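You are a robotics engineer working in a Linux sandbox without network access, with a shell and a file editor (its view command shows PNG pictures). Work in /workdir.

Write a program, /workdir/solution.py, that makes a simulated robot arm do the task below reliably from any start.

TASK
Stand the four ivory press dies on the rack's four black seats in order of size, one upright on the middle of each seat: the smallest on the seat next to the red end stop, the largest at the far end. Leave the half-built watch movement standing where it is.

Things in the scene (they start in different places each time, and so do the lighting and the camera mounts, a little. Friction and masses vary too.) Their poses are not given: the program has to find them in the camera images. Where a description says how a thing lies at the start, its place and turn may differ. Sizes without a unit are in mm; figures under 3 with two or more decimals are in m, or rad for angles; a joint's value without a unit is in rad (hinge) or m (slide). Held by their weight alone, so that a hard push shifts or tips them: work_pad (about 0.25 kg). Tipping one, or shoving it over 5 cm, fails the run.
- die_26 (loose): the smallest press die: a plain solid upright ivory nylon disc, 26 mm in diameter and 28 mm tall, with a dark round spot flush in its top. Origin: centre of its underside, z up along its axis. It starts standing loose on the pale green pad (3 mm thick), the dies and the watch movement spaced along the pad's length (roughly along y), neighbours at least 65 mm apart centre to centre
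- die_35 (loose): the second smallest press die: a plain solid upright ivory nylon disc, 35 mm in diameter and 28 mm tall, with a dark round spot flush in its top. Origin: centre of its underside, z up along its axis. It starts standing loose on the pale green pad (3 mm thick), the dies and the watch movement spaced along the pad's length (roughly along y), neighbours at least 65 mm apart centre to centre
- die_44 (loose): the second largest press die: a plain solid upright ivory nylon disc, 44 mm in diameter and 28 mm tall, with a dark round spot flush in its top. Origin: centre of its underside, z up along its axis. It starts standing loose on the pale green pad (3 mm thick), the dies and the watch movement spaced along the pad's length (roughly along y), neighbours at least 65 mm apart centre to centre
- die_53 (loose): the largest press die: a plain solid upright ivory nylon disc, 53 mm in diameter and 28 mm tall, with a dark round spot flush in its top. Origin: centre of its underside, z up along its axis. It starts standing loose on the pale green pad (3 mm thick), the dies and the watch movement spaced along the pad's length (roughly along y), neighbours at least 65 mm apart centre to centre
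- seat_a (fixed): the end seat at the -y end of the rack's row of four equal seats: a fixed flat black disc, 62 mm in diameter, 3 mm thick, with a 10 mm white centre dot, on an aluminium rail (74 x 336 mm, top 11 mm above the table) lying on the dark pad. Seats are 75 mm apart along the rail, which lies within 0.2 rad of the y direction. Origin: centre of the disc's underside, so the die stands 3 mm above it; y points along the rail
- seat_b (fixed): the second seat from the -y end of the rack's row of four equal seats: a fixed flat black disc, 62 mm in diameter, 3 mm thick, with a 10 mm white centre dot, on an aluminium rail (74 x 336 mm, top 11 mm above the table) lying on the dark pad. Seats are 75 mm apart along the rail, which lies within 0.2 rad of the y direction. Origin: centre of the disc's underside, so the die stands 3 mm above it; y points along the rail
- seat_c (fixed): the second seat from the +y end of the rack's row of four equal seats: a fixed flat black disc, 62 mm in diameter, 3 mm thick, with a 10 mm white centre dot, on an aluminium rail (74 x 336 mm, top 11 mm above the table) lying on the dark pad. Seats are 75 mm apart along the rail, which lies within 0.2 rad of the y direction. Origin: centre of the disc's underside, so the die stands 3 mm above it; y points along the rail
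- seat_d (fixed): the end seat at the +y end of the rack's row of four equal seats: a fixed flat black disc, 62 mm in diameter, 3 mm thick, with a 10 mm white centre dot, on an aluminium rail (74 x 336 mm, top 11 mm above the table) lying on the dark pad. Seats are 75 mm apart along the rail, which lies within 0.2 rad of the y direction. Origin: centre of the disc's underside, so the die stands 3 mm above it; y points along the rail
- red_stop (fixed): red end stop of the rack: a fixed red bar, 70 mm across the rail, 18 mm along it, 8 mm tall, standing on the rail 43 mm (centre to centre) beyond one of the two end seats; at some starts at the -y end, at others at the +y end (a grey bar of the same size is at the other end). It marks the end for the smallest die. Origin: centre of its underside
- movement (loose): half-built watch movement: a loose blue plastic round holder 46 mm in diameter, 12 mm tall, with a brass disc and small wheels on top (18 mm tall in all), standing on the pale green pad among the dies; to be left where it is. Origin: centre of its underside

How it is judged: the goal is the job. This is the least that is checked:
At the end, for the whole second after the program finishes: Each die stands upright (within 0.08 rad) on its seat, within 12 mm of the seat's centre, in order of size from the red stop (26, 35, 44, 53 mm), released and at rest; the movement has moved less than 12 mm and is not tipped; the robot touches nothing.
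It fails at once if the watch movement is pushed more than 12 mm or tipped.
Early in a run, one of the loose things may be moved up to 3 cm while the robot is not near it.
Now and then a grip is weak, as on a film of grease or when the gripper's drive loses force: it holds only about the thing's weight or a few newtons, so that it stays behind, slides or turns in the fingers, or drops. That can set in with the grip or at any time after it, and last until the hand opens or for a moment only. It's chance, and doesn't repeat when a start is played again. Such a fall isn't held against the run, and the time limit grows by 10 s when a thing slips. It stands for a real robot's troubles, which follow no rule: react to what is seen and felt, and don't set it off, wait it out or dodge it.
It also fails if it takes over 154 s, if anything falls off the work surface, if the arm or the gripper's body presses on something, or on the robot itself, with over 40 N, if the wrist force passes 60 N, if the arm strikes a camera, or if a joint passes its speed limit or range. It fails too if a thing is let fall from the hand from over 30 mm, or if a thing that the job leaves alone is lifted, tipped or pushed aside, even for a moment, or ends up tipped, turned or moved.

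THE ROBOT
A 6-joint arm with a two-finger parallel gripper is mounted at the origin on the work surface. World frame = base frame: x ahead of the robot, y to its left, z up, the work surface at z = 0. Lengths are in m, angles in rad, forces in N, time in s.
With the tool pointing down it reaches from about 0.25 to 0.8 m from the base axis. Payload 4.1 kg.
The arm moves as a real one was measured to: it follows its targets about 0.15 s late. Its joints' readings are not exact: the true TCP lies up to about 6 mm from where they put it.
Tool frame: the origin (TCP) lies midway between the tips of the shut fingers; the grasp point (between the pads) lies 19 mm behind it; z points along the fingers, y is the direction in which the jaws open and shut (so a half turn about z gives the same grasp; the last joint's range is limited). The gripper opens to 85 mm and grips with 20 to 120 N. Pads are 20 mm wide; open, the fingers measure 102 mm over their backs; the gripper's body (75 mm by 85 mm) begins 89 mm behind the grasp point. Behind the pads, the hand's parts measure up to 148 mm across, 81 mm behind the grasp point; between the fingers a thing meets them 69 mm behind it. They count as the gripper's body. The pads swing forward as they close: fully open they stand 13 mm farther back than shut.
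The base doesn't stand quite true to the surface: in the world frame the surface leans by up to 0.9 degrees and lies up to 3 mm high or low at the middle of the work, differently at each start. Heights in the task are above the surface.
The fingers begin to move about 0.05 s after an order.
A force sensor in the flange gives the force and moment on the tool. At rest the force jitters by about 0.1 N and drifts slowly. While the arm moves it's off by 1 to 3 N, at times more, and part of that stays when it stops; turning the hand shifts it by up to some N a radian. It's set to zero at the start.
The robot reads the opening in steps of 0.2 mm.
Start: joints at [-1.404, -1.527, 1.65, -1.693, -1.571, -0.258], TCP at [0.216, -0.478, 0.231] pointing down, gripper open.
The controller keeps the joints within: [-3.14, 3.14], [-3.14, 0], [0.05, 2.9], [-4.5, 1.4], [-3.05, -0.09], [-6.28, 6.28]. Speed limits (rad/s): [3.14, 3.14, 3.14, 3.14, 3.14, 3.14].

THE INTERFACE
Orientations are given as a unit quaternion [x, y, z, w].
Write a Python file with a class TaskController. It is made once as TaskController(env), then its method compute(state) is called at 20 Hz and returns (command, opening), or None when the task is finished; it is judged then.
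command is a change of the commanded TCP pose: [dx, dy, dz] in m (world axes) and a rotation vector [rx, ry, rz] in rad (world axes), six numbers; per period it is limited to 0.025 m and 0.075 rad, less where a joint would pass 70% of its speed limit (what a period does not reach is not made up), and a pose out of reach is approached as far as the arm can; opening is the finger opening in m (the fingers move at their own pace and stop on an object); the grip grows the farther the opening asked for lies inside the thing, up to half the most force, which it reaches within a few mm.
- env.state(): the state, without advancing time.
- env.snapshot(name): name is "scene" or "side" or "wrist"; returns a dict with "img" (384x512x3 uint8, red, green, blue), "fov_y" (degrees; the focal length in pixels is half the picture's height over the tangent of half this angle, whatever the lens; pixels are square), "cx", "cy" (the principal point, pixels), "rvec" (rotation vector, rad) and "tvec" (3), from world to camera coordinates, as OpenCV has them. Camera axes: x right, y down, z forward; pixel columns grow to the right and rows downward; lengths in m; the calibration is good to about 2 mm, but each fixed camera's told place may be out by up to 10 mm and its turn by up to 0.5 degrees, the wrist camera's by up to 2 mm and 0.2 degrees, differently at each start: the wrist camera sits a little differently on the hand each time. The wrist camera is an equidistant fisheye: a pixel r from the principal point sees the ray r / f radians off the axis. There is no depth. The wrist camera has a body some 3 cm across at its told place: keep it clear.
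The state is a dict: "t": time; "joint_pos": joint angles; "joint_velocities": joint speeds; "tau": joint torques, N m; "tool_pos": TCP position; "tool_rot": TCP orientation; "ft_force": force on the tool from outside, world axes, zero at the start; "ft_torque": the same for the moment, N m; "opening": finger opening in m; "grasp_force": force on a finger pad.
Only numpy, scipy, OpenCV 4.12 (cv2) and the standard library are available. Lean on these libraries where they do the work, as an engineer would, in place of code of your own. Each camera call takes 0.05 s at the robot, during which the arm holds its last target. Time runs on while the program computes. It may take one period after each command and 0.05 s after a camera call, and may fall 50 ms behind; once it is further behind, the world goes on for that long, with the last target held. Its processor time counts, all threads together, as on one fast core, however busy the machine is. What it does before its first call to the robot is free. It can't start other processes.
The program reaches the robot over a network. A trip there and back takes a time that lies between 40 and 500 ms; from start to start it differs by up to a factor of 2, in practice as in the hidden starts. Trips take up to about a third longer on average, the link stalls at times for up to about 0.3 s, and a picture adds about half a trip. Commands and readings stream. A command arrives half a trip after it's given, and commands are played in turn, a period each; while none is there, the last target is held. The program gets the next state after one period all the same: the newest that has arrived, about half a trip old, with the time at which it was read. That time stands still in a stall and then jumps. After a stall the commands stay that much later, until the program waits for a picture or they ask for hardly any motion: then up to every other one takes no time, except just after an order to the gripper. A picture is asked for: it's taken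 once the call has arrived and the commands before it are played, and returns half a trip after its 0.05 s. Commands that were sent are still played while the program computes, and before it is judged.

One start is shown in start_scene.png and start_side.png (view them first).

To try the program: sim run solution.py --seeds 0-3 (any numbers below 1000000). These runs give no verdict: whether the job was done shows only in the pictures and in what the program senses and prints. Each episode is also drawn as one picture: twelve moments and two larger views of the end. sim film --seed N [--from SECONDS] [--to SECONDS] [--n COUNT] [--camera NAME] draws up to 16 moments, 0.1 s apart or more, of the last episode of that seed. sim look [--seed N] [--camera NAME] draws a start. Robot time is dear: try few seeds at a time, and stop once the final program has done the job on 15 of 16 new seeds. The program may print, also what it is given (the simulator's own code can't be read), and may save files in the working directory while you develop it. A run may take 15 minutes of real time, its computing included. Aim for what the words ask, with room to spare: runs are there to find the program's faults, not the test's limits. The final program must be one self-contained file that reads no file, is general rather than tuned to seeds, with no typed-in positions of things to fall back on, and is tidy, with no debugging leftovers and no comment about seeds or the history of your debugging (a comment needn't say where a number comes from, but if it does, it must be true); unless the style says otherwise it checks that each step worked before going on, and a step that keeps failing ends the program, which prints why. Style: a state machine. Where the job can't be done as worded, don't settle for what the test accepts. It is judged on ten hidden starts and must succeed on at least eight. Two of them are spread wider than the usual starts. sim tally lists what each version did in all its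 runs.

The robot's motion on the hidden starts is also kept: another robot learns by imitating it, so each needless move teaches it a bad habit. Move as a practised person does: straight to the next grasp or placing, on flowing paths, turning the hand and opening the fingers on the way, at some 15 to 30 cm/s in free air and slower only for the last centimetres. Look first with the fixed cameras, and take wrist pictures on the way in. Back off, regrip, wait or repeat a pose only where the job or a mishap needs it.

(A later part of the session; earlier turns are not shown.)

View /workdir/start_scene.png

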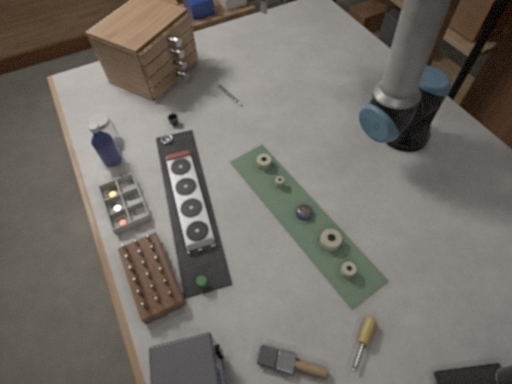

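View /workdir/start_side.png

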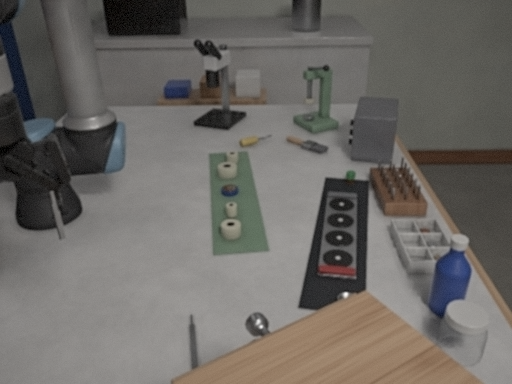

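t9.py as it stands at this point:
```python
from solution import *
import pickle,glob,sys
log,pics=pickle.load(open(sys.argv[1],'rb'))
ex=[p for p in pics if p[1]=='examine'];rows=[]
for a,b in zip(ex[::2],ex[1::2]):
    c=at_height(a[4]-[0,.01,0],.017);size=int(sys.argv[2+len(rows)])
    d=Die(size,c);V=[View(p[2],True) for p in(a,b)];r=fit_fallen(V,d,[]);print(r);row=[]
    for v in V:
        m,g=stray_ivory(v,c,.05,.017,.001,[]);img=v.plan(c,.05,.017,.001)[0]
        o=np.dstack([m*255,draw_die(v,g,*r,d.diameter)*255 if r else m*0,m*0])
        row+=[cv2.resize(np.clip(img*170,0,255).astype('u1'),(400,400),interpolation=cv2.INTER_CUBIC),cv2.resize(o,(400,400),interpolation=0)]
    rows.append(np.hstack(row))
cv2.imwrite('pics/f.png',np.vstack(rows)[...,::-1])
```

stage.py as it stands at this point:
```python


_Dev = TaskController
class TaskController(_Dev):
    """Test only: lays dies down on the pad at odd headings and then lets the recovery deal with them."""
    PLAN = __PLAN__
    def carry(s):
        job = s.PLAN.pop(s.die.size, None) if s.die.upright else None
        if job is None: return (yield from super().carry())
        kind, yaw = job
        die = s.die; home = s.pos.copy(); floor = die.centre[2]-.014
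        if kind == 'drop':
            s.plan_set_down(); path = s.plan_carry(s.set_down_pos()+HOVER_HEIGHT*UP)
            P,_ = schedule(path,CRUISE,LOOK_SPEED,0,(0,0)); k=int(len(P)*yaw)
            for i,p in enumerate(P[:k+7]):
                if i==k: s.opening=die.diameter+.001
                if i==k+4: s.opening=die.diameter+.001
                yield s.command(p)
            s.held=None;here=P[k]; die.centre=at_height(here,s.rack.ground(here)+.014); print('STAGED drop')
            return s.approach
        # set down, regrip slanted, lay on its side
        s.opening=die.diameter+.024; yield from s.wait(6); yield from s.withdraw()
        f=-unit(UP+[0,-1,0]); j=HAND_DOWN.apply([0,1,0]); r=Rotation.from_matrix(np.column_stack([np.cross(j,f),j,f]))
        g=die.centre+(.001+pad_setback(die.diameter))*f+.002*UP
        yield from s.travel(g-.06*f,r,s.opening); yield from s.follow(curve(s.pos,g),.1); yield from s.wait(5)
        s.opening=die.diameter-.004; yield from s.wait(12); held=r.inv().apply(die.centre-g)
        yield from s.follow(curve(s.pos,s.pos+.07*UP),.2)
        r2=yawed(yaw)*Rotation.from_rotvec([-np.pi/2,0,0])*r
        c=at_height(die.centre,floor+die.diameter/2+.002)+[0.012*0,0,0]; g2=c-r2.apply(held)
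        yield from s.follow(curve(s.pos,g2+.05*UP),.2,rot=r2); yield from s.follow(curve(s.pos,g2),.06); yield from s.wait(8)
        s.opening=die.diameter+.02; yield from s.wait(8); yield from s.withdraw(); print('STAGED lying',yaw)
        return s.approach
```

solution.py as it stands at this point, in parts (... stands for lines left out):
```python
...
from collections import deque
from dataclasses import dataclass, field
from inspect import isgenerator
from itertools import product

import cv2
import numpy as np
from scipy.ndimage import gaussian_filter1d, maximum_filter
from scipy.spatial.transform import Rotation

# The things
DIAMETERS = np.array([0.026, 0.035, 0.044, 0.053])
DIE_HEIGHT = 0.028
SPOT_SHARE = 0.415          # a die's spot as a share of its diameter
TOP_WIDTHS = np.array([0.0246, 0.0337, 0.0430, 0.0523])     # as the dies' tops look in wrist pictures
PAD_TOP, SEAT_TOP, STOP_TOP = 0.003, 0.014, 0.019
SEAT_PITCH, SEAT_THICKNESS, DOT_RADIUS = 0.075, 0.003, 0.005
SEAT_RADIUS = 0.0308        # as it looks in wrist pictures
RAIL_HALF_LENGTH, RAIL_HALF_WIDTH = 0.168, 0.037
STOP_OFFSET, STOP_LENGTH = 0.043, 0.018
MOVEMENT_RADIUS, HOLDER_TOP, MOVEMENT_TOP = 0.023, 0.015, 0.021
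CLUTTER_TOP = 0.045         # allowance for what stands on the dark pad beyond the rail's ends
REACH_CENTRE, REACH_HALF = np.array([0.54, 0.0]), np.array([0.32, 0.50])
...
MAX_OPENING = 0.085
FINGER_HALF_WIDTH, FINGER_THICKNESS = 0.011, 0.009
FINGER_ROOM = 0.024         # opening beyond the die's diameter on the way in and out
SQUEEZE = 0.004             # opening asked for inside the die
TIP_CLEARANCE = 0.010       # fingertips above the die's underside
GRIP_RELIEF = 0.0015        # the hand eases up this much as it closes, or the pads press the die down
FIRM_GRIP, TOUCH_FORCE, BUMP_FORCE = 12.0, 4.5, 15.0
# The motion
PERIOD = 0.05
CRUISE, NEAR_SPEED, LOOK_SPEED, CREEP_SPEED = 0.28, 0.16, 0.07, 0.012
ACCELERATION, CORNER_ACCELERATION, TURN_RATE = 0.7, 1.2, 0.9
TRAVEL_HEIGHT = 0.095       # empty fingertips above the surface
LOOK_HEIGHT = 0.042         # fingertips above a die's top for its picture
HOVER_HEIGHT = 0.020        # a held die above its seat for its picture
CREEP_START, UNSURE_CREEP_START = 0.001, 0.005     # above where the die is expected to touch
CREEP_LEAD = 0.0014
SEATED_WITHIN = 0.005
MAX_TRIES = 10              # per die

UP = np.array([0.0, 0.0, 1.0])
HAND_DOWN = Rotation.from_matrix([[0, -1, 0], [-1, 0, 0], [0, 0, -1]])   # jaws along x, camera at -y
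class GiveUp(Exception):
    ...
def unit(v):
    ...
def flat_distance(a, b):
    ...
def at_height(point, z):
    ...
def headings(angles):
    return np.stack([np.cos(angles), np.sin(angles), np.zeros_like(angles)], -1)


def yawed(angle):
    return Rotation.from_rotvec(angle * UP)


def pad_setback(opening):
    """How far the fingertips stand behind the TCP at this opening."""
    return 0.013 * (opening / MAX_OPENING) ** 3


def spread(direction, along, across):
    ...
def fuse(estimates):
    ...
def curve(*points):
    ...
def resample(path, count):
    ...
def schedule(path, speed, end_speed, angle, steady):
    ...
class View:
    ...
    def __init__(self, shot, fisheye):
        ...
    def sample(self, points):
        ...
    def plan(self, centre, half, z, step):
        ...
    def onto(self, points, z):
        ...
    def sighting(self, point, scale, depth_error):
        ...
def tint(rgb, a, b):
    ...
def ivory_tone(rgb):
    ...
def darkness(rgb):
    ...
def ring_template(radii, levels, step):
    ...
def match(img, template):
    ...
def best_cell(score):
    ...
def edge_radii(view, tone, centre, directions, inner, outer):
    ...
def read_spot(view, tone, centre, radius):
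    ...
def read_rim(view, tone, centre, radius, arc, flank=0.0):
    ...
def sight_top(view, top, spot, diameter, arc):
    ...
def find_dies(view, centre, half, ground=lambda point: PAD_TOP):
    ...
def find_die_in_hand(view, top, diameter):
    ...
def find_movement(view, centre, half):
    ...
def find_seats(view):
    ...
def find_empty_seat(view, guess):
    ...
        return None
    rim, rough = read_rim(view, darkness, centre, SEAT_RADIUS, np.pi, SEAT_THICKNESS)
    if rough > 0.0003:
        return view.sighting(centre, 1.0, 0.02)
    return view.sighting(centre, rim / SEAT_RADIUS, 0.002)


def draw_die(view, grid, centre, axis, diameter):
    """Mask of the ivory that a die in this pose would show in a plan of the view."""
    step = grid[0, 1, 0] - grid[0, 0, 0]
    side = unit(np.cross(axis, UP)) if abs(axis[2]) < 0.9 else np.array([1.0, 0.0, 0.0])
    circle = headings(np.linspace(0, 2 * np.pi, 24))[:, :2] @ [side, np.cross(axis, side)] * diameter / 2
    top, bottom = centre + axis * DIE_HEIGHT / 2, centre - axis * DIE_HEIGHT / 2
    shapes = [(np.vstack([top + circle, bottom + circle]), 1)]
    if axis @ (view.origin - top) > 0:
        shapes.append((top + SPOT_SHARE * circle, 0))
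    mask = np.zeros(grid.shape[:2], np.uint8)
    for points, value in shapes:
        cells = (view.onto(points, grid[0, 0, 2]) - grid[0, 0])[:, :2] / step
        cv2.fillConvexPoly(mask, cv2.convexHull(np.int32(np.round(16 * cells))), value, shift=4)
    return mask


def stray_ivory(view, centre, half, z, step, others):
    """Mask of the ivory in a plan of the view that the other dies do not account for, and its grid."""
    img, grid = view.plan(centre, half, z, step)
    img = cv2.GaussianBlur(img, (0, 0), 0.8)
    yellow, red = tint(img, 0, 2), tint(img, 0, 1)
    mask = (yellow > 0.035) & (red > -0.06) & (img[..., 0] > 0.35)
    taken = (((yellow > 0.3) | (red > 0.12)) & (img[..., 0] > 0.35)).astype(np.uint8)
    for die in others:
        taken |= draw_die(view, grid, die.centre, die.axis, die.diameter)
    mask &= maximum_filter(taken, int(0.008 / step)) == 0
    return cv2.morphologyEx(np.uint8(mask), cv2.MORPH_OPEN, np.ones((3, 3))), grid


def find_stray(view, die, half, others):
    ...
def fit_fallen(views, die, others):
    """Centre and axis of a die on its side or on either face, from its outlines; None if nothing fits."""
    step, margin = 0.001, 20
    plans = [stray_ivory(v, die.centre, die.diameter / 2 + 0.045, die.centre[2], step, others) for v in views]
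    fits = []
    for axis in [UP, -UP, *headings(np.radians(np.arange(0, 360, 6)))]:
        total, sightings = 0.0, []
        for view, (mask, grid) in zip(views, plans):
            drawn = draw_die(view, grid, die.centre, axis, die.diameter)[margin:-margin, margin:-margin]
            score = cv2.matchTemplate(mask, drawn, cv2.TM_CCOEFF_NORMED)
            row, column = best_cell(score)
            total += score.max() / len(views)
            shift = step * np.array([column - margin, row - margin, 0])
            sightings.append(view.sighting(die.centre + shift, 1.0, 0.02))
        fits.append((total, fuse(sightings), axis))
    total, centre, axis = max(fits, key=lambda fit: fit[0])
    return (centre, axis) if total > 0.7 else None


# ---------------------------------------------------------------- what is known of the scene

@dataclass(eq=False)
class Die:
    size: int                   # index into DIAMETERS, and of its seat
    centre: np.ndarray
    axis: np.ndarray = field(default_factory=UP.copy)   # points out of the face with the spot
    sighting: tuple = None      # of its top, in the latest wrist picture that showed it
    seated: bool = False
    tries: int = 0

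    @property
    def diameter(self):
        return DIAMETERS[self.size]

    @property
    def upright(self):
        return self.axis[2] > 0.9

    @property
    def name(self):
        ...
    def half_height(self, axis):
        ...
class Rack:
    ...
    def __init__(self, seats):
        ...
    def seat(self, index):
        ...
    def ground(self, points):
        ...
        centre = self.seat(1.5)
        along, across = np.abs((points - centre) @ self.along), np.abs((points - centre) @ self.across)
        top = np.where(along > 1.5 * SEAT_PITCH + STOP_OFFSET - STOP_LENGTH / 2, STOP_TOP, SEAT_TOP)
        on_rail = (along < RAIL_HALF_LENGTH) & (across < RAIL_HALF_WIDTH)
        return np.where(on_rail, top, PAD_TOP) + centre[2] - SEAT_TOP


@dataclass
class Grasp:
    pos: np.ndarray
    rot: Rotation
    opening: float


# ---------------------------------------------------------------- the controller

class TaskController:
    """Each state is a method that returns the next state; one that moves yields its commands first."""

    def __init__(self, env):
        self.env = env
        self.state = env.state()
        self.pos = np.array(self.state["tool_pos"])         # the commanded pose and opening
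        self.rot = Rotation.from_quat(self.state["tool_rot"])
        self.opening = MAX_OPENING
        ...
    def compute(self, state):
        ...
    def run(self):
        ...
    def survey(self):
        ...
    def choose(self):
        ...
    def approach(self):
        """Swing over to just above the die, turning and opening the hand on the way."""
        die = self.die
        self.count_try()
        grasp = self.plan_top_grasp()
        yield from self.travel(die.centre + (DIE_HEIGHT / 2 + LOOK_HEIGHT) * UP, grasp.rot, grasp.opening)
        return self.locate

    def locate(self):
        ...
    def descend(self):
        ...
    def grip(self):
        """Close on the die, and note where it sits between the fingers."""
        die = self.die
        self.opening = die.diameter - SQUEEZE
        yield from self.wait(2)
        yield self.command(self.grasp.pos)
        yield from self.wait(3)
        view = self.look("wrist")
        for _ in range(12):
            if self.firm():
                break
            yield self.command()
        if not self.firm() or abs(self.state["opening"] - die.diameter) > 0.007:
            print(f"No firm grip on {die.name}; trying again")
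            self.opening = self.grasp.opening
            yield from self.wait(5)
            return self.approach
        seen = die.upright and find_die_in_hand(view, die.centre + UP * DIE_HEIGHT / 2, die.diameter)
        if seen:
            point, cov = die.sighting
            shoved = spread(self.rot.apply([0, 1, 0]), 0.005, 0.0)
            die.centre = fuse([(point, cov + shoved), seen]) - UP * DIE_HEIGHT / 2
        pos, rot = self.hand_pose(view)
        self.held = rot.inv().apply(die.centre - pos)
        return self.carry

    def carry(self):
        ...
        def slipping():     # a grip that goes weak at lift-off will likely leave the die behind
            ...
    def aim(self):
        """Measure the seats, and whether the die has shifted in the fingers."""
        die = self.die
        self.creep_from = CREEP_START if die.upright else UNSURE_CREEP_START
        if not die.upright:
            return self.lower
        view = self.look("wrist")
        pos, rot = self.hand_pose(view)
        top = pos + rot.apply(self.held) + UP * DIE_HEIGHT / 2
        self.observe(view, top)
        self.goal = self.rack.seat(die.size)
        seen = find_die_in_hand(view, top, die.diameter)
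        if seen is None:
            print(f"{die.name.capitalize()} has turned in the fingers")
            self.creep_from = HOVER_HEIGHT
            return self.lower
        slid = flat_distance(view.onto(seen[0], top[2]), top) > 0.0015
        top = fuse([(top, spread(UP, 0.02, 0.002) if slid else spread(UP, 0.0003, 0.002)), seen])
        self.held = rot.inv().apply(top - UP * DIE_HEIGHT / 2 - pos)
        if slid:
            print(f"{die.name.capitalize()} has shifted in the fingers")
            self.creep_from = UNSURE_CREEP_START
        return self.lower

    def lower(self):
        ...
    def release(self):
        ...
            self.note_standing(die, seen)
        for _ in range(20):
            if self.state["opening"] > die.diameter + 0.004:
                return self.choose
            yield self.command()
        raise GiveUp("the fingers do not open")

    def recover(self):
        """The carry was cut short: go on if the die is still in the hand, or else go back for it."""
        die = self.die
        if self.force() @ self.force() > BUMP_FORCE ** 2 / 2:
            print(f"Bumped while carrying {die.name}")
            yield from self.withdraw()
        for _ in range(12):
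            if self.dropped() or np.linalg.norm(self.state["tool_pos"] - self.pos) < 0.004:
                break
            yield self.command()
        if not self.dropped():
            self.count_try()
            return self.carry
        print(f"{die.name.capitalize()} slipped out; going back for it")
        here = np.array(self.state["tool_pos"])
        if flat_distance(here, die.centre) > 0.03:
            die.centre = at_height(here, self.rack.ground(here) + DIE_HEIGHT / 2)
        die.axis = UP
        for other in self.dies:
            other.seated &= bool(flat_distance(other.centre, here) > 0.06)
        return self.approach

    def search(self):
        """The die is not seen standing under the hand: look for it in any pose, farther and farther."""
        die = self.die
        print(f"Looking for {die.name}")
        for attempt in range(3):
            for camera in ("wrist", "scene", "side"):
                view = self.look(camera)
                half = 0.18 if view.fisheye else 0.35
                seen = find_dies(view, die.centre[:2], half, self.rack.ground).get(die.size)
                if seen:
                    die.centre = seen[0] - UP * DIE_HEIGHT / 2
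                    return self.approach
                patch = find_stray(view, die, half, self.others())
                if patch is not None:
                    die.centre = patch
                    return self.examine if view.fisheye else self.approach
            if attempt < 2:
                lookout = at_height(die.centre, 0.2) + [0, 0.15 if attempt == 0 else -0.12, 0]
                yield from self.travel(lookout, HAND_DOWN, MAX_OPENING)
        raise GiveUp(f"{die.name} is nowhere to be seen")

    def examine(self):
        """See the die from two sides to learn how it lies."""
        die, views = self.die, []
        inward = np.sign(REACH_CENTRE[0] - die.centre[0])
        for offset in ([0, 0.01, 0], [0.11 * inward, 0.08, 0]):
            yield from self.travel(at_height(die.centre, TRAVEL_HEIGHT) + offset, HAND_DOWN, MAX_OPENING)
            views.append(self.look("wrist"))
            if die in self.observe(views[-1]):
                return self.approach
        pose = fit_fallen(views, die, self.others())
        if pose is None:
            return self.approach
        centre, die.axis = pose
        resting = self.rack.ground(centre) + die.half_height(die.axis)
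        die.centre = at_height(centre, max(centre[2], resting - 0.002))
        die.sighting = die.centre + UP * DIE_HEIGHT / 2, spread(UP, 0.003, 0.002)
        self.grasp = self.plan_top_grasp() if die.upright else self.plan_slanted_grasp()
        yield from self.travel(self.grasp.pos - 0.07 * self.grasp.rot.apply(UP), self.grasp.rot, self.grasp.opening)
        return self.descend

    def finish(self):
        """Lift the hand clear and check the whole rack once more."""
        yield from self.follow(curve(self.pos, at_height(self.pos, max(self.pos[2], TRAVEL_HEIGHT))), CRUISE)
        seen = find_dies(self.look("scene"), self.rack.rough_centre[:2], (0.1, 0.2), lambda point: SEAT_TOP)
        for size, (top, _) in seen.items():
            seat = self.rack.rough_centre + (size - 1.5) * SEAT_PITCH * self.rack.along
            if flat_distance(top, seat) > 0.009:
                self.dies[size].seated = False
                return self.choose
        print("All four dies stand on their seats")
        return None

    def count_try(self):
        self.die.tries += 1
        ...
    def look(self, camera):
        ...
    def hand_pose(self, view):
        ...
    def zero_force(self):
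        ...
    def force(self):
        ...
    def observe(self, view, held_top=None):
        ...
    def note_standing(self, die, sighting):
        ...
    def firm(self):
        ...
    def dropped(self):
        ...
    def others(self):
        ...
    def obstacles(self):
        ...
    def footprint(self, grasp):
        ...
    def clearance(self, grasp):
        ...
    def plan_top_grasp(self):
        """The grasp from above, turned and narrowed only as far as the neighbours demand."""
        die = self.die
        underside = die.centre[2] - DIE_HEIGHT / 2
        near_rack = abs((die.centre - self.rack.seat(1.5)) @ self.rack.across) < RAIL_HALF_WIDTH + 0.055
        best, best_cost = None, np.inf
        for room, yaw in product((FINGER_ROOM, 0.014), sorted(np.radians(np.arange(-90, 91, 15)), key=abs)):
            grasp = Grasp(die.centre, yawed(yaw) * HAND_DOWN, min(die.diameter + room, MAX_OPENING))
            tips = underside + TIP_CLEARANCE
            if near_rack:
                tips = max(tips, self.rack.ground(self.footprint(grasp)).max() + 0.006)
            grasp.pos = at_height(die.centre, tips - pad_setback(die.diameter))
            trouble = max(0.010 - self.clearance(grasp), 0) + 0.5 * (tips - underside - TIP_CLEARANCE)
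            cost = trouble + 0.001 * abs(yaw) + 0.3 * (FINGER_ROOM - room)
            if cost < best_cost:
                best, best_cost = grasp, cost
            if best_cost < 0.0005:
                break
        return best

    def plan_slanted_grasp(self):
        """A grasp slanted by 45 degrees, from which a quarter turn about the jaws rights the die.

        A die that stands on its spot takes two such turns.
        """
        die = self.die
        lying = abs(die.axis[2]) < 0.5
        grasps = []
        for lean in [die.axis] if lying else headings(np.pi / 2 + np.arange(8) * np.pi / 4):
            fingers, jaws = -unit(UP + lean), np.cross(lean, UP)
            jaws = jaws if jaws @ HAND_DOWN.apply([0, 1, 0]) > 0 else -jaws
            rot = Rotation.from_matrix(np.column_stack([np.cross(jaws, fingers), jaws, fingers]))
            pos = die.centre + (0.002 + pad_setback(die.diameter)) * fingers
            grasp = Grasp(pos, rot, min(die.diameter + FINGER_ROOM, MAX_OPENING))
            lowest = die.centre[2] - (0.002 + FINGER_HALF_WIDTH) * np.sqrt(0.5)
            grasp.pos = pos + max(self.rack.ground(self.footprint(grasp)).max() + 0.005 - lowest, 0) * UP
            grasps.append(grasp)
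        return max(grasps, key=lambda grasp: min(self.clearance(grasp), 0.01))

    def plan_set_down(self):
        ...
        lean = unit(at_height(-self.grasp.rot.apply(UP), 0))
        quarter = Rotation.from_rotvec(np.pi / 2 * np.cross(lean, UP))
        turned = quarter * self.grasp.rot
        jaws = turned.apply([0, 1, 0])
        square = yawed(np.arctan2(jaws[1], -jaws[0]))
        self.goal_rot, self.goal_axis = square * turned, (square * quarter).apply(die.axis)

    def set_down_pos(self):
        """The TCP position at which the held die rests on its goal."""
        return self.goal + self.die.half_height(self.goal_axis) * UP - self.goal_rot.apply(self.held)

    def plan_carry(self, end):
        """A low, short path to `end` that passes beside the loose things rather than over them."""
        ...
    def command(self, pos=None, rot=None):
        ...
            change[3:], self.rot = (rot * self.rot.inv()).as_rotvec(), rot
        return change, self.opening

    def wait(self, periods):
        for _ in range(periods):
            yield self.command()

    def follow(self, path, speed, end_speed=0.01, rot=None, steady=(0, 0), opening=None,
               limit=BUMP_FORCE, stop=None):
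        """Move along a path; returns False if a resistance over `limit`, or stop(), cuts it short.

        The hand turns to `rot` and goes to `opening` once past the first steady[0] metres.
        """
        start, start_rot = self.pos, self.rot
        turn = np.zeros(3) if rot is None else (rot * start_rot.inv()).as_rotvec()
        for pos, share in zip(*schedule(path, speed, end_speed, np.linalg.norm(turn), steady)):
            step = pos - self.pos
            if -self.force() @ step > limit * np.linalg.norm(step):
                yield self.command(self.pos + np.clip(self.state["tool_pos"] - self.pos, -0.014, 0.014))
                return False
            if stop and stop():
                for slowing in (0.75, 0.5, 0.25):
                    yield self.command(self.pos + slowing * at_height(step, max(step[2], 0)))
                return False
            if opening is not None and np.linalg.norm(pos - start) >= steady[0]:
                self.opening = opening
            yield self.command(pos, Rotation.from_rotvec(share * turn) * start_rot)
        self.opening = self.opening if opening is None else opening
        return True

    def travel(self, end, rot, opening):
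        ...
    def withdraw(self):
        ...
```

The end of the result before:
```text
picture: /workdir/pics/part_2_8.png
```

```bash
cd /workdir; cat > e3.py <<'E'
exec(open('ed.py').read())
between('def yawed','def pad_setback','''def hand(yaw=0.0, tilt=0.0):
    """The hand pointing down, tilted about its jaws' direction and then turned about the vertical."""
    return Rotation.from_euler("ZX", [yaw, tilt]) * HAND_DOWN


def hand_angles(rot):
    return (rot * HAND_DOWN.inv()).as_euler("ZXY")


def in_reach(point, lean=np.zeros(3)):
    """Whether the arm can work at a point, with the hand upright or slanted toward `lean`."""
    wrist = point + 0.2 * lean
    return 0.27 < np.hypot(*wrist[:2]) < (0.76 if lean.any() else 0.85) and abs(wrist[1]) < 0.45 and wrist[0] > 0.2


''')
between('def draw_die','def stray_ivory','''def face_circle(axis):
    """Unit vectors all round the axis."""
    side = unit(np.cross(axis, UP)) if abs(axis[2]) < 0.9 else np.array([1.0, 0.0, 0.0])
    return headings(np.linspace(0, 2 * np.pi, 24, endpoint=False))[:, :2] @ [side, np.cross(axis, side)]


def draw_die(view, grid, centre, axis, diameter):
    """The outline, filled, that a die in this pose would have in a plan of the view."""
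    rims = centre + face_circle(axis)[:, None] * diameter / 2 + np.outer([1, -1], axis) * DIE_HEIGHT / 2
    cells = (view.onto(rims.reshape(-1, 3), grid[0, 0, 2]) - grid[0, 0])[:, :2] / (grid[0, 1, 0] - grid[0, 0, 0])
    mask = np.zeros(grid.shape[:2], np.uint8)
    return cv2.fillConvexPoly(mask, cv2.convexHull(np.int32(np.round(16 * cells))), 1, shift=4)


def spot_vote(view, centre, axis, diameter):
    """Positive if the view says that the spot is at the end that `axis` points to; larger for a clearer view."""
    facing = axis @ unit(view.origin - centre)
    face = centre + np.sign(facing) * axis * DIE_HEIGHT / 2
    tones = ivory_tone(view.sample(face + np.array([0.08, 0.35])[:, None, None] * diameter * face_circle(axis)))
    spot, ring = np.median(tones[0]), np.percentile(tones[1], 70)
    return facing ** 3 * np.clip(0.8 - spot / ring, -0.2, 0.2)


''')
rep("(red > -0.06)","(red > -0.11)")
rep("    return cv2.morphologyEx(np.uint8(mask), cv2.MORPH_OPEN, np.ones((3, 3))), grid","    return cv2.morphologyEx(np.uint8(binary_fill_holes(mask)), cv2.MORPH_OPEN, np.ones((3, 3))), grid")
rep("import gaussian_filter1d","import binary_fill_holes, gaussian_filter1d")
between('    for axis in [UP, -UP','# ------','''    for axis in [UP, *headings(np.radians(np.arange(0, 180, 5)))]:
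        total, points = 0.0, []
        for view, (mask, grid) in zip(views, plans):
            drawn = draw_die(view, grid, die.centre, axis, die.diameter)[margin:-margin, margin:-margin]
            score = cv2.matchTemplate(mask, drawn, cv2.TM_CCOEFF_NORMED)
            row, column = best_cell(score)
            total += score.max() / len(views)
            points.append(die.centre + step * np.array([column - margin, row - margin, 0]))
        fits.append((total, axis, points))
    total, axis, points = max(fits, key=lambda fit: fit[0])
    if total < 0.7:
        return None
    height = fuse([view.sighting(point, 1.0, 0.02) for view, point in zip(views[:2], points)])[2]
    centres = [view.onto(point, height) for view, point in zip(views, points)]
    vote = sum(spot_vote(view, centre, axis, die.diameter) for view, centre in zip(views, centres))
    return centres[-1], axis if vote > 0 else -axis


''')
rep('''    """Centre and axis of a die on its side or on either face, from its outlines; None if nothing fits."""''',
'''    """Centre and axis of a die on its side or on either face, from its outlines; None if nothing fits.

    The first two views give the height and the last one the place.
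    """''')
between('@dataclass\nclass Grasp','# -----','''@dataclass
class Grasp:
    pos: np.ndarray
    opening: float
    yaw: float
    tilt: float = 0.0

    @property
    def rot(self):
        return hand(self.yaw, self.tilt)


''')
rep('''        self.count_try()
        grasp = self.plan_top_grasp()
''','''        self.count_try()
        if not in_reach(die.centre):
            raise GiveUp(f"{die.name} is out of reach")
        grasp = self.plan_top_grasp()
''')
rep('''        if not self.firm() or abs(self.state["opening"] - die.diameter) > 0.007:
            print(f"No firm grip on {die.name}; trying again")
            self.opening = self.grasp.opening
            yield from self.wait(5)
''','''        pos, rot = self.hand_pose(view)
        astray = np.linalg.norm(pos - self.pos) > 0.006
        if astray or not self.firm() or abs(self.state["opening"] - die.diameter) > 0.007:
            print(f"No good grip on {die.name}; trying again")
            self.opening = self.grasp.opening
            yield from self.wait(5)
            yield from self.settle()
            yield from self.withdraw()
''')
rep("        pos, rot = self.hand_pose(view)\n        self.held = rot.inv().apply(die.centre - pos)","        self.held = rot.inv().apply(die.centre - pos)")
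rep("CREEP_START, UNSURE_CREEP_START = 0.001, 0.005 ","CREEP_START, UNSURE_CREEP_START = 0.001, 0.006 ")
between('    def recover(','        if not self.dropped():\n            self.count','''    def recover(self):
        """The carry was cut short: go on if the die is still in the hand, or else go back for it."""
        die = self.die
        if np.linalg.norm(self.force()) > 0.7 * BUMP_FORCE:
            print(f"Bumped while carrying {die.name}")
            yield from self.withdraw()
        clear = self.grasp.pos[2] + DIE_HEIGHT
        if not self.dropped() and self.pos[2] < clear:
            yield from self.follow(curve(self.pos, at_height(self.pos, clear)), NEAR_SPEED)
        for _ in range(15):
            if self.dropped() or np.linalg.norm(self.state["tool_pos"] - self.pos) < 0.002:
                break
            yield self.command()
''')
between('    def examine(','    def finish','''    def examine(self):
        """See the die from two sides to learn how it lies, and once more from where it is to be grasped."""
        die, views = self.die, []
        if not in_reach(die.centre):
            raise GiveUp(f"{die.name} is out of reach")
        inward = np.sign(REACH_CENTRE[0] - die.centre[0])
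        for offset in ([0, 0.01, 0], [0.11 * inward, 0.08, 0]):
            yield from self.travel(at_height(die.centre, TRAVEL_HEIGHT) + offset, hand(), MAX_OPENING)
            views.append(self.look("wrist"))
            if die in self.observe(views[-1]):
                return self.approach
        for _ in range(4):
            pose = fit_fallen(views, die, self.others())
            if pose is None:
                break
            confirmed = len(views) > 2 and pose[1] @ die.axis > 0.9
            centre, die.axis = pose
            resting = self.rack.ground(centre) + die.half_height(die.axis)
            die.centre = at_height(centre, max(centre[2], resting - 0.002))
            die.sighting = die.centre + UP * DIE_HEIGHT / 2, spread(UP, 0.003, 0.002)
            self.grasp = grasp = self.plan_top_grasp() if die.upright else self.plan_righting_grasp()
            if confirmed:
                return self.descend
            yield from self.travel(grasp.pos - 0.07 * grasp.rot.apply(UP), grasp.rot, MAX_OPENING)
            yield from self.settle()
            views = views[:2] + [self.look("wrist")]
        return self.approach

''')
rep("lookout, HAND_DOWN,","lookout, hand(),")
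rep("Grasp(die.centre, yawed(yaw) * HAND_DOWN, min(die.diameter + room, MAX_OPENING))","Grasp(die.centre, min(die.diameter + room, MAX_OPENING), yaw)")
between('    def plan_slanted_grasp','    def set_down_pos','''    def plan_righting_grasp(self):
        """A grasp slanted by 45 degrees, from which a quarter turn about the jaws rights a lying die.

        A die that stands on its spot takes two such turns. One whose spot faces where the
        hand cannot lean is taken from above, to be laid down a better way round first.
        """
        die = self.die
        lying = abs(die.axis[2]) < 0.5
        grasps = []
        for lean in [die.axis] if lying else headings(np.pi / 2 + np.arange(8) * np.pi / 4):
            side = 1 if lean[1] < 0 else -1
            tilt = side * np.pi / 4 if in_reach(die.centre, lean) else 0.0
            grasp = Grasp(die.centre, min(die.diameter + FINGER_ROOM, MAX_OPENING),
                          np.arctan2(side * lean[0], -side * lean[1]), tilt)
            depth = 0.002 if tilt else 0.008        # of the fingertips past the die's centre
            grasp.pos = die.centre + (depth + pad_setback(die.diameter)) * grasp.rot.apply(UP)
            lowest = die.centre[2] - depth * np.cos(tilt) - FINGER_HALF_WIDTH * abs(np.sin(tilt))
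            grasp.pos[2] += max(self.rack.ground(self.footprint(grasp)).max() + 0.005 - lowest, 0)
            grasps.append(grasp)
        return max(grasps, key=lambda grasp: (grasp.tilt != 0, min(self.clearance(grasp), 0.01)))

    def plan_set_down(self):
        """Choose the place, the hand's turn and the die's axis for setting down."""
        die, grasp = self.die, self.grasp
        self.goal, self.goal_rot, self.goal_axis = self.rack.seat(die.size), hand(), UP
        if die.upright:
            return
        for yaw in (0.0, np.copysign(np.pi - 0.1, grasp.yaw)):
            self.goal_rot = hand(yaw, -grasp.tilt)
            self.goal_axis = (self.goal_rot * grasp.rot.inv()).apply(die.axis)
            lean = unit(at_height(-self.goal_rot.apply(UP), 0)) if grasp.tilt else self.goal_axis
            if in_reach(self.goal, lean):
                return

''')
rep('''        start, start_rot = self.pos, self.rot
        turn = np.zeros(3) if rot is None else (rot * start_rot.inv()).as_rotvec()
''','''        start, angles = self.pos, hand_angles(self.rot)
        turn = np.zeros(3) if rot is None else hand_angles(rot) - angles
''')
rep("Rotation.from_rotvec(share * turn) * start_rot)",'Rotation.from_euler("ZXY", angles + share * turn) * HAND_DOWN)')
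rep('''    def follow(''','''    def settle(self):
        """Let the arm catch up. If it rests short of the target, it has met a limit: adopt its pose."""
        for _ in range(25):
            if np.linalg.norm(self.state["tool_pos"] - self.pos) < 0.002:
                return
            yield self.command()
        self.pos, self.rot = np.array(self.state["tool_pos"]), Rotation.from_quat(self.state["tool_rot"])

    def follow(''')
save()
t=open('stage.py').read().replace("yawed(yaw)*","Rotation.from_rotvec(yaw*UP)*");open('stage.py','w').write(t)
E
python3 e3.py; grep -n "yawed\|HAND_DOWN" solution.py; python3 t9.py data/r_1799214629095055287.pkl 1 0 0 0
cat > mk.sh <<'E'
(cat solution.py devtail.py; sed "s/__PLAN__/$1/" stage.py) > dev2.py
E
sh mk.sh "{0:('lie',0.5),1:('lie',-1.2)}"; sim run dev2.py --seeds 8-9
```

```text
58:HAND_DOWN = Rotation.from_matrix([[0, -1, 0], [-1, 0, 0], [0, 0, -1]])   # jaws along x, camera at -y
85:    return Rotation.from_euler("ZX", [yaw, tilt]) * HAND_DOWN
89:    return (rot * HAND_DOWN.inv()).as_euler("ZXY")
1020:            yield self.command(pos, Rotation.from_euler("ZXY", angles + share * turn) * HAND_DOWN)
(array([ 0.53122929, -0.10628756,  0.02458739]), array([0.93969262, 0.34202014, 0.        ]))
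(array([ 0.44862975, -0.00294738,  0.017     ]), array([-0.42261826,  0.90630779,  0.        ]))
(array([ 0.66369682, -0.08935515,  0.03424102]), array([-0., -0., -1.]))
(array([ 0.66348835, -0.09487721,  0.02728543]), array([6.123234e-17, 1.000000e+00, 0.000000e+00]))
seed 8: ran (64.48 s, 0.4 s of it while the program computed)
  peaks (forces smoothed over 0.04 s; joint_speed as a share of its limit): {'wrist_N': 12.44, 'joint_speed': 0.41}
  printed:
    die 3 contact-expected -1.8 hang 6.7 seat 15.8 grip 33 miss [ 0.3 -0.1] True
    die 2 contact-expected -1.2 hang 8.5 seat 15.2 grip 32 miss [0.1 0.4] True
    STAGED lying -1.2
    Looking for the 35 mm die
    die 1 contact-expected +4.9 hang 12.1 seat 15.3 grip 27 miss [0. 0.] False
    STAGED lying 0.5
    Looking for the 26 mm die
    die 0 contact-expected +6.0 hang 12.4 seat 15.2 grip 25 miss [0. 0.] False
    All four dies stand on their seats
    data/r_1799214807734618140.pkl
    surv@0.0 choo@0.4 appr@0.4 loca@3.3 desc@3.7 grip@4.3 carr@4.9 aim@6.2 lowe@6.4 rele@7.9 choo@8.3 appr@8.3 loca@9.9 desc@10.1 grip@10.8 carr@11.4 aim@13.2 lowe@13.4 rele@14.8 choo@15.2 appr@15.2 loca@16.5 desc@16.8 grip@17.4 carr@18.0 appr@26.4 loca@28.1 sear@28.5 exam@28.7 desc@32.8 grip@33.5 carr@34.1 aim@36.8 lowe@36.8 rele@37.9 appr@38.8 loca@39.8 choo@40.1 appr@40.1 loca@41.2 desc@41.4 grip@42.0 carr@42.5 appr@50.6 loca@51.8 sear@52.1 exam@52.3 desc@55.8 grip@56.4 carr@57.2 aim@59.6 lowe@59.6 rele@60.7 appr@61.5 loca@62.5 choo@62.7 fini@62.7
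seed 9: ran (89.18 s, 0.89 s of it while the program computed)
  peaks (forces smoothed over 0.04 s; joint_speed as a share of its limit): {'wrist_N': 20.75, 'joint_speed': 0.48}
  printed:
    STAGED lying 0.5
    Looking for the 26 mm die
    die 0 contact-expected +2.7 hang 12.4 seat 14.0 grip 27 miss [0. 0.] False
    die 0 contact-expected -0.1 hang 9.9 seat 16.4 grip 27 miss [0.2 0.6] True
    STAGED lying -1.2
    Looking for the 35 mm die
    die 1 contact-expected -1.5 hang 8.5 seat 16.3 grip 31 miss [0. 0.] False
    Looking for the 35 mm die
    die 1 contact-expected +3.6 hang 12.0 seat 16.2 grip 26 miss [0. 0.] False
    die 2 contact-expected -1.5 hang 8.3 seat 16.2 grip 31 miss [ 0.5 -0.9] True
    die 3 contact-expected -0.7 hang 6.8 seat 15.9 grip 32 miss [ 0.3 -0.7] True
    All four dies stand on their seats
    data/r_1799214827605252722.pkl
    surv@0.0 choo@0.6 appr@0.6 loca@2.9 desc@3.3 grip@3.9 carr@4.6 appr@12.7 loca@13.8 sear@14.2 exam@14.5 desc@21.4 grip@22.1 carr@22.8 aim@25.6 lowe@25.6 rele@27.7 appr@28.6 loca@29.6 desc@30.0 grip@30.5 carr@31.2 aim@31.8 lowe@32.1 rele@33.5 choo@34.0 appr@34.0 loca@36.0 desc@36.3 grip@36.9 carr@37.7 appr@46.2 loca@47.9 sear@48.2 exam@48.5 desc@52.8 grip@53.5 carr@54.2 aim@56.3 lowe@56.3 rele@59.7 appr@60.6 loca@60.9 sear@61.3 exam@61.7 desc@66.4 grip@67.1 carr@67.8 aim@70.0 lowe@70.0 rele@71.9 appr@72.8 loca@73.8 choo@74.2 appr@74.2 loca@75.1 desc@75.5 grip@76.1 carr@76.7 aim@77.8 lowe@78.2 rele@80.0 choo@80.5 appr@80.5 loca@81.6 desc@82.0 grip@82.6 carr@83.2 aim@84.2 lowe@84.6 rele@86.1 choo@86.6 fini@86.6
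seed 8 drawn, picture: /workdir/pics/film_23_8.png
seed 9 drawn, picture: /workdir/pics/film_23_9.png
2 run
```

View /workdir/pics/film_23_9.png

```bash
cd /workdir; wc solution.py; grep -n "^def \|^class \|    def " solution.py | awk '{print $1,$2,$3}' | tr '\n' ' '; sed -n '/^class TaskController/,/# -- sensing/p' solution.py
```

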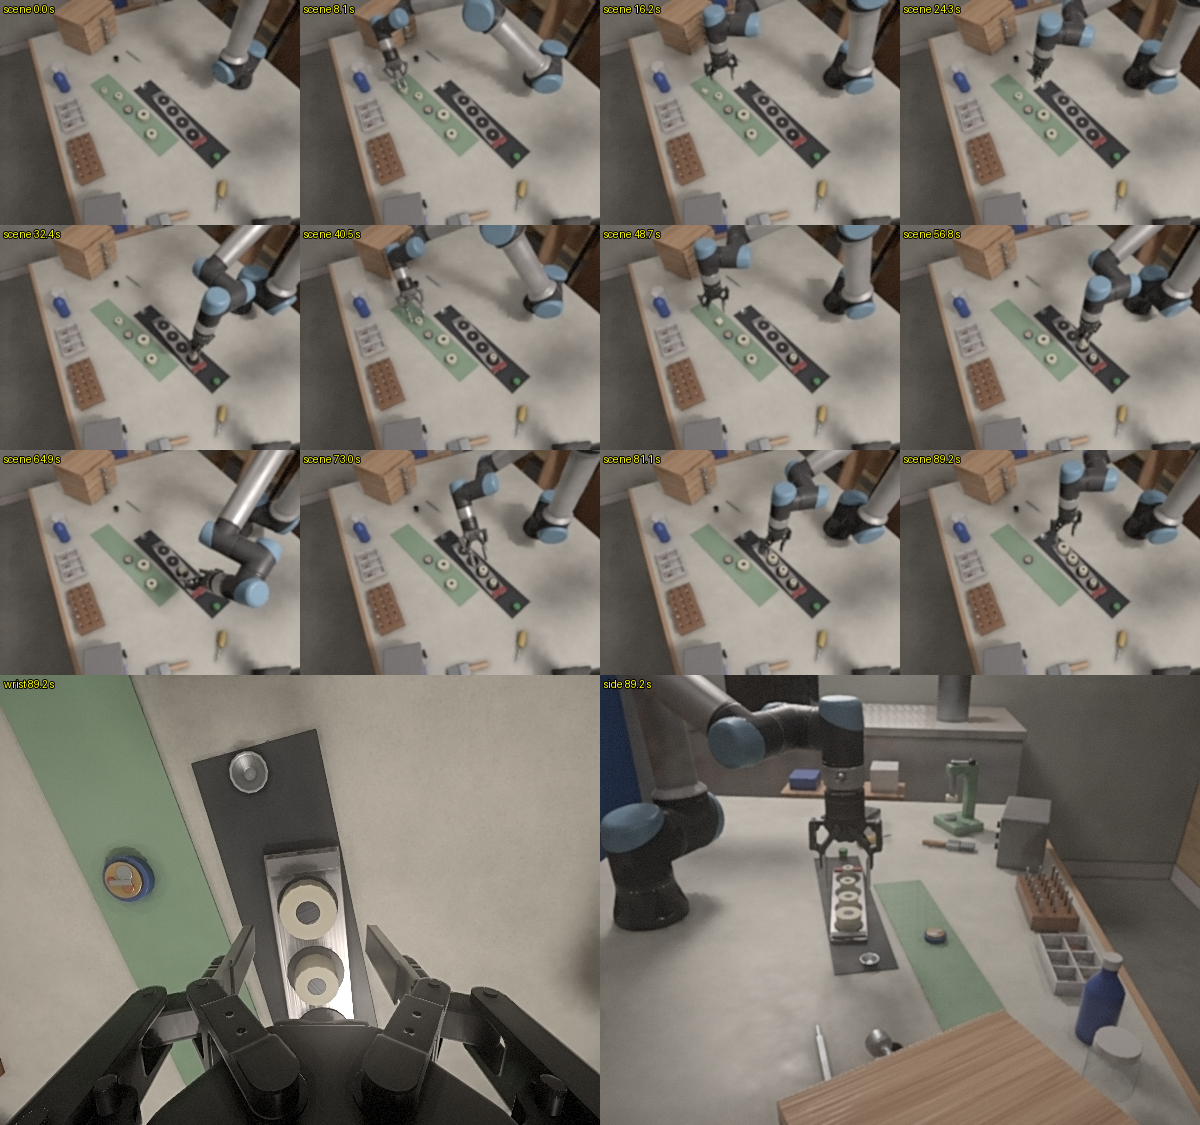

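```text
 1038  5956 49101 solution.py
61:class GiveUp(Exception):  67:def unit(v):  71:def flat_distance(a, b): 75:def at_height(point, z): 79:def headings(angles):  83:def hand(yaw=0.0, tilt=0.0): 88:def hand_angles(rot):  92:def in_reach(point, lean=np.zeros(3)): 98:def pad_setback(opening):  103:def spread(direction, along, 108:def fuse(estimates):  114:def curve(*points):  132:def resample(path, count): 139:def schedule(path, speed, 161:class View:  164: def __init__(self, 176: def sample(self, 184: def plan(self, 190: def onto(self, 195: def sighting(self, 201:def tint(rgb, a, 206:def ivory_tone(rgb):  211:def darkness(rgb):  215:def ring_template(radii, levels, 221:def match(img, template): 228:def best_cell(score):  232:def edge_radii(view, tone, 243:def read_spot(view, tone, 253:def read_rim(view, tone, 264:def sight_top(view, top, 274:def find_dies(view, centre, 304:def find_die_in_hand(view, top, 315:def find_movement(view, centre, 328:def find_seats(view):  353:def find_empty_seat(view, guess): 367:def face_circle(axis):  373:def draw_die(view, grid, 381:def spot_vote(view, centre, 390:def stray_ivory(view, centre, 403:def find_stray(view, die, 414:def fit_fallen(views, die, 443:class Die:  452: def diameter(self): 456: def upright(self): 460: def name(self): 463: def half_height(self, 468:class Rack:  471: def __init__(self, 477: def seat(self, 485: def ground(self, 495:class Grasp:  502: def rot(self): 508:class TaskController:  511: def __init__(self, 528: def compute(self, 533: def run(self): 545: def survey(self): 566: def choose(self): 575: def approach(self): 585: def locate(self): 597: def descend(self): 613: def grip(self): 642: def carry(self): 648: def slipping(): 655: def aim(self): 679: def lower(self): 707: def release(self): 729: def recover(self): 754: def search(self): 775: def examine(self): 803: def finish(self): 815: def count_try(self): 822: def look(self, 827: def hand_pose(self, 832: def zero_force(self): 835: def force(self): 838: def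 observe(self, 858: def note_standing(self, 866: def firm(self): 869: def dropped(self): 873: def others(self): 876: def obstacles(self): 883: def footprint(self, 889: def clearance(self, 893: def plan_top_grasp(self): 913: def plan_righting_grasp(self): 934: def plan_set_down(self): 947: def set_down_pos(self): 951: def plan_carry(self, 980: def command(self, 989: def wait(self, 993: def settle(self): 1001: def follow(self, 1024: def travel(self, 1036: def withdraw(self): class TaskController:
    """Each state is a method that returns the next state; one that moves yields its commands first."""

    def __init__(self, env):
        self.env = env
        self.state = env.state()
        self.pos = np.array(self.state["tool_pos"])         # the commanded pose and opening
        self.rot = Rotation.from_quat(self.state["tool_rot"])
        self.opening = MAX_OPENING
        self.mount = None           # the wrist camera's turn and place in the tool frame
        self.rack = self.movement = None
        self.dies = []
        self.die = self.grasp = None
        self.held = None            # the held die's centre in the tool frame
        self.goal = self.goal_rot = self.goal_axis = None   # where and how it is to be set down
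        self.creep_from = 0.0
        self.forces = deque(maxlen=12)
        self.free_force = np.zeros(3)       # what the sensor reads with nothing touched
        self.commands = self.run()

    def compute(self, state):
        self.state = state
        self.forces.append(state["ft_force"])
        return next(self.commands, None)

    def run(self):
        step = self.survey
        try:
            while step:
                step = step()
                if isgenerator(step):
                    step = yield from step
        except GiveUp as reason:
            print(f"Stopped: {reason}")

    # -- states

    def survey(self):
        """Find the rack, the dies and the movement with the fixed cameras."""
        wrist = self.look("wrist")
        self.mount = (wrist.rot * self.rot).inv(), self.rot.inv().apply(wrist.origin - self.pos)
        seats, tops = None, {}
        for camera in ("scene", "side") * 3:
            view = self.look(camera)
            tops = {**find_dies(view, REACH_CENTRE, REACH_HALF), **tops}
            if seats is None:
                seats = find_seats(view)
            if self.movement is None and tops:
                row = np.mean([top for top, _ in tops.values()], axis=0)
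                self.movement = find_movement(view, row[:2], (0.13, 0.42))
            if len(tops) == 4 and seats is not None and self.movement is not None:
                self.rack = Rack(seats)
                self.dies = [Die(size, tops[size][0] - UP * DIE_HEIGHT / 2) for size in range(4)]
                return self.choose
            yield self.command()
        raise GiveUp(f"the fixed cameras show {len(tops)} of 4 dies, {'no' if seats is None else 'the'} rack "
                     f"and {'no' if self.movement is None else 'the'} movement")

    def choose(self):
        """Fill the seats from +y to -y, so that the wrist camera sees each next seat beforehand."""
        waiting = [die for die in self.dies if not die.seated]
        if not waiting:
            return self.finish
        if self.die not in waiting:
            self.die = max(waiting, key=lambda die: self.rack.seat(die.size)[1])
        return self.approach

    def approach(self):
        """Swing over to just above the die, turning and opening the hand on the way."""
        die = self.die
        self.count_try()
        if not in_reach(die.centre):
            raise GiveUp(f"{die.name} is out of reach")
        grasp = self.plan_top_grasp()
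        yield from self.travel(die.centre + (DIE_HEIGHT / 2 + LOOK_HEIGHT) * UP, grasp.rot, grasp.opening)
        return self.locate

    def locate(self):
        """Check the die's size and place in a wrist picture."""
        die = self.die
        if die not in self.observe(self.look("wrist")):
            return self.search
        if die.seated:
            return self.choose
        if flat_distance(die.centre, self.pos) > 0.05 or die.centre[2] + DIE_HEIGHT > self.pos[2]:
            return self.approach
        self.grasp = self.plan_top_grasp()
        return self.descend

    def descend(self):
        """Bring the open fingers down around the die."""
        grasp = self.grasp
        if self.clearance(grasp) < 0.001:
            raise GiveUp(f"there is no room for the fingers around {self.die.name}")
        back = -grasp.rot.apply(UP)
        entry = grasp.pos + DIE_HEIGHT * back
        above = entry + 0.5 * max((self.pos - entry) @ back, 0) * back
        self.opening = grasp.opening
        path = np.vstack([curve(self.pos, above, entry), grasp.pos - GRIP_RELIEF * UP])
        self.zero_force()
        if not (yield from self.follow(path, NEAR_SPEED, rot=grasp.rot, steady=(0, DIE_HEIGHT))):
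            yield from self.withdraw()
            return self.approach
        return self.grip

    def grip(self):
        """Close on the die, and note where it sits between the fingers."""
        die = self.die
        self.opening = die.diameter - SQUEEZE
        yield from self.wait(2)
        yield self.command(self.grasp.pos)
        yield from self.wait(3)
        view = self.look("wrist")
        for _ in range(12):
            if self.firm():
                break
            yield self.command()
        pos, rot = self.hand_pose(view)
        astray = np.linalg.norm(pos - self.pos) > 0.006
        if astray or not self.firm() or abs(self.state["opening"] - die.diameter) > 0.007:
            print(f"No good grip on {die.name}; trying again")
            self.opening = self.grasp.opening
            yield from self.wait(5)
            yield from self.settle()
            yield from self.withdraw()
            return self.approach
        seen = die.upright and find_die_in_hand(view, die.centre + UP * DIE_HEIGHT / 2, die.diameter)
        if seen:
            point, cov = die.sighting
            shoved = spread(self.rot.apply([0, 1, 0]), 0.005, 0.0)
            die.centre = fuse([(point, cov + shoved), seen]) - UP * DIE_HEIGHT / 2
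        self.held = rot.inv().apply(die.centre - pos)
        return self.carry

    def carry(self):
        """Take the die to just above where it is to stand."""
        self.plan_set_down()
        path = self.plan_carry(self.set_down_pos() + HOVER_HEIGHT * UP)
        was_firm = self.firm()

        def slipping():     # a grip that goes weak at lift-off will likely leave the die behind
            return self.dropped() or was_firm and not self.firm() and flat_distance(self.pos, path[0]) < 0.03

        if not (yield from self.follow(path, CRUISE, LOOK_SPEED, self.goal_rot, (0.03, 0.02), stop=slipping)):
            return self.recover
        return self.aim

    def aim(self):
        """Measure the seats, and whether the die has shifted in the fingers."""
        die = self.die
        self.creep_from = CREEP_START if die.upright else UNSURE_CREEP_START
        if not die.upright:
            return self.lower
        view = self.look("wrist")
        pos, rot = self.hand_pose(view)
        top = pos + rot.apply(self.held) + UP * DIE_HEIGHT / 2
        self.observe(view, top)
        self.goal = self.rack.seat(die.size)
        seen = find_die_in_hand(view, top, die.diameter)
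        if seen is None:
            print(f"{die.name.capitalize()} has turned in the fingers")
            self.creep_from = HOVER_HEIGHT
            return self.lower
        slid = flat_distance(view.onto(seen[0], top[2]), top) > 0.0015
        top = fuse([(top, spread(UP, 0.02, 0.002) if slid else spread(UP, 0.0003, 0.002)), seen])
        self.held = rot.inv().apply(top - UP * DIE_HEIGHT / 2 - pos)
        if slid:
            print(f"{die.name.capitalize()} has shifted in the fingers")
            self.creep_from = UNSURE_CREEP_START
        return self.lower

    def lower(self):
        """Lower the die until it is felt to touch."""
        target = self.set_down_pos()
        start = at_height(target, min(target[2] + self.creep_from, self.pos[2]))
        lowest = target[2] - 0.003
        if self.die.upright:
            lowest = min(lowest, self.goal[2] + TIP_CLEARANCE / 2 - pad_setback(self.die.diameter))
        self.zero_force()
        path = curve(self.pos, at_height(start, (start[2] + self.pos[2]) / 2), start)
        if not (yield from self.follow(path, NEAR_SPEED, CREEP_SPEED, limit=2 * TOUCH_FORCE, stop=self.dropped)):
            yield from self.wait(6)
        for _ in range(160):
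            z = self.state["tool_pos"][2]
            if self.dropped():
                return self.recover
            settled = z - self.pos[2] < 2 * CREEP_LEAD
            if self.force()[2] > (TOUCH_FORCE if settled else 2 * TOUCH_FORCE):
                if self.creep_from == CREEP_START and abs(z - target[2]) < 0.005:
                    self.rack.sightings.append((self.die.size, (self.goal + (z - target[2]) * UP, spread(UP, 0.001, 1))))
                yield self.command(at_height(self.pos, min(z + 0.0005, self.pos[2] + 0.02)))
                return self.release
            if z < lowest + 0.0005:     # a weakly held die slides up in the fingers unfelt
                return self.release
            # The command leads the arm only a little, which bounds the force whatever the delay.
            step = max(self.pos[2] - CREEP_SPEED * PERIOD, z - CREEP_LEAD, lowest)
            yield self.command(at_height(self.pos, min(step, self.pos[2])))
        raise GiveUp(f"the arm does not get {self.die.name} down to its seat")

    def release(self):
        """Let go, and check in a wrist picture that the die stands on the middle of its seat."""
        die, turned_over = self.die, not self.die.upright
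        self.opening = min(die.diameter + FINGER_ROOM, MAX_OPENING)
        die.centre = self.goal + die.half_height(self.goal_axis) * UP
        die.axis = UP
        yield from self.wait(3)
        if turned_over:
            yield from self.wait(4)
            yield from self.withdraw()
            return self.approach
        view, top = self.look("wrist"), self.goal + DIE_HEIGHT * UP
        self.observe(view, top)
        seen = find_die_in_hand(view, top, die.diameter)
        if seen:
            self.note_standing(die, seen)
        for _ in range(20):
            if self.state["opening"] > die.diameter + 0.004:
                return self.choose
            yield self.command()
        raise GiveUp("the fingers do not open")

    def recover(self):
        """The carry was cut short: go on if the die is still in the hand, or else go back for it."""
        die = self.die
        if np.linalg.norm(self.force()) > 0.7 * BUMP_FORCE:
            print(f"Bumped while carrying {die.name}")
            yield from self.withdraw()
        clear = self.grasp.pos[2] + DIE_HEIGHT
        if not self.dropped() and self.pos[2] < clear:
            yield from self.follow(curve(self.pos, at_height(self.pos, clear)), NEAR_SPEED)
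        for _ in range(15):
            if self.dropped() or np.linalg.norm(self.state["tool_pos"] - self.pos) < 0.002:
                break
            yield self.command()
        if not self.dropped():
            self.count_try()
            return self.carry
        print(f"{die.name.capitalize()} slipped out; going back for it")
        here = np.array(self.state["tool_pos"])
        if flat_distance(here, die.centre) > 0.03:
            die.centre = at_height(here, self.rack.ground(here) + DIE_HEIGHT / 2)
        die.axis = UP
        for other in self.dies:
            other.seated &= bool(flat_distance(other.centre, here) > 0.06)
        return self.approach

    def search(self):
        """The die is not seen standing under the hand: look for it in any pose, farther and farther."""
        die = self.die
        print(f"Looking for {die.name}")
        for attempt in range(3):
            for camera in ("wrist", "scene", "side"):
                view = self.look(camera)
                half = 0.18 if view.fisheye else 0.35
                seen = find_dies(view, die.centre[:2], half, self.rack.ground).get(die.size)
                if seen:
                    die.centre = seen[0] - UP * DIE_HEIGHT / 2
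                    return self.approach
                patch = find_stray(view, die, half, self.others())
                if patch is not None:
                    die.centre = patch
                    return self.examine if view.fisheye else self.approach
            if attempt < 2:
                lookout = at_height(die.centre, 0.2) + [0, 0.15 if attempt == 0 else -0.12, 0]
                yield from self.travel(lookout, hand(), MAX_OPENING)
        raise GiveUp(f"{die.name} is nowhere to be seen")

    def examine(self):
        """See the die from two sides to learn how it lies, and once more from where it is to be grasped."""
        die, views = self.die, []
        if not in_reach(die.centre):
            raise GiveUp(f"{die.name} is out of reach")
        inward = np.sign(REACH_CENTRE[0] - die.centre[0])
        for offset in ([0, 0.01, 0], [0.11 * inward, 0.08, 0]):
            yield from self.travel(at_height(die.centre, TRAVEL_HEIGHT) + offset, hand(), MAX_OPENING)
            views.append(self.look("wrist"))
            if die in self.observe(views[-1]):
                return self.approach
        for _ in range(4):
            pose = fit_fallen(views, die, self.others())
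            if pose is None:
                break
            confirmed = len(views) > 2 and pose[1] @ die.axis > 0.9
            centre, die.axis = pose
            resting = self.rack.ground(centre) + die.half_height(die.axis)
            die.centre = at_height(centre, max(centre[2], resting - 0.002))
            die.sighting = die.centre + UP * DIE_HEIGHT / 2, spread(UP, 0.003, 0.002)
            self.grasp = grasp = self.plan_top_grasp() if die.upright else self.plan_righting_grasp()
            if confirmed:
                return self.descend
            yield from self.travel(grasp.pos - 0.07 * grasp.rot.apply(UP), grasp.rot, MAX_OPENING)
            yield from self.settle()
            views = views[:2] + [self.look("wrist")]
        return self.approach

    def finish(self):
        """Lift the hand clear and check the whole rack once more."""
        yield from self.follow(curve(self.pos, at_height(self.pos, max(self.pos[2], TRAVEL_HEIGHT))), CRUISE)
        seen = find_dies(self.look("scene"), self.rack.rough_centre[:2], (0.1, 0.2), lambda point: SEAT_TOP)
        for size, (top, _) in seen.items():
            seat = self.rack.rough_centre + (size - 1.5) * SEAT_PITCH * self.rack.along
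            if flat_distance(top, seat) > 0.009:
                self.dies[size].seated = False
                return self.choose
        print("All four dies stand on their seats")
        return None

    def count_try(self):
        self.die.tries += 1
        if self.die.tries > MAX_TRIES:
            raise GiveUp(f"{self.die.name} is not on its seat after {MAX_TRIES} tries")

    # -- sensing
```

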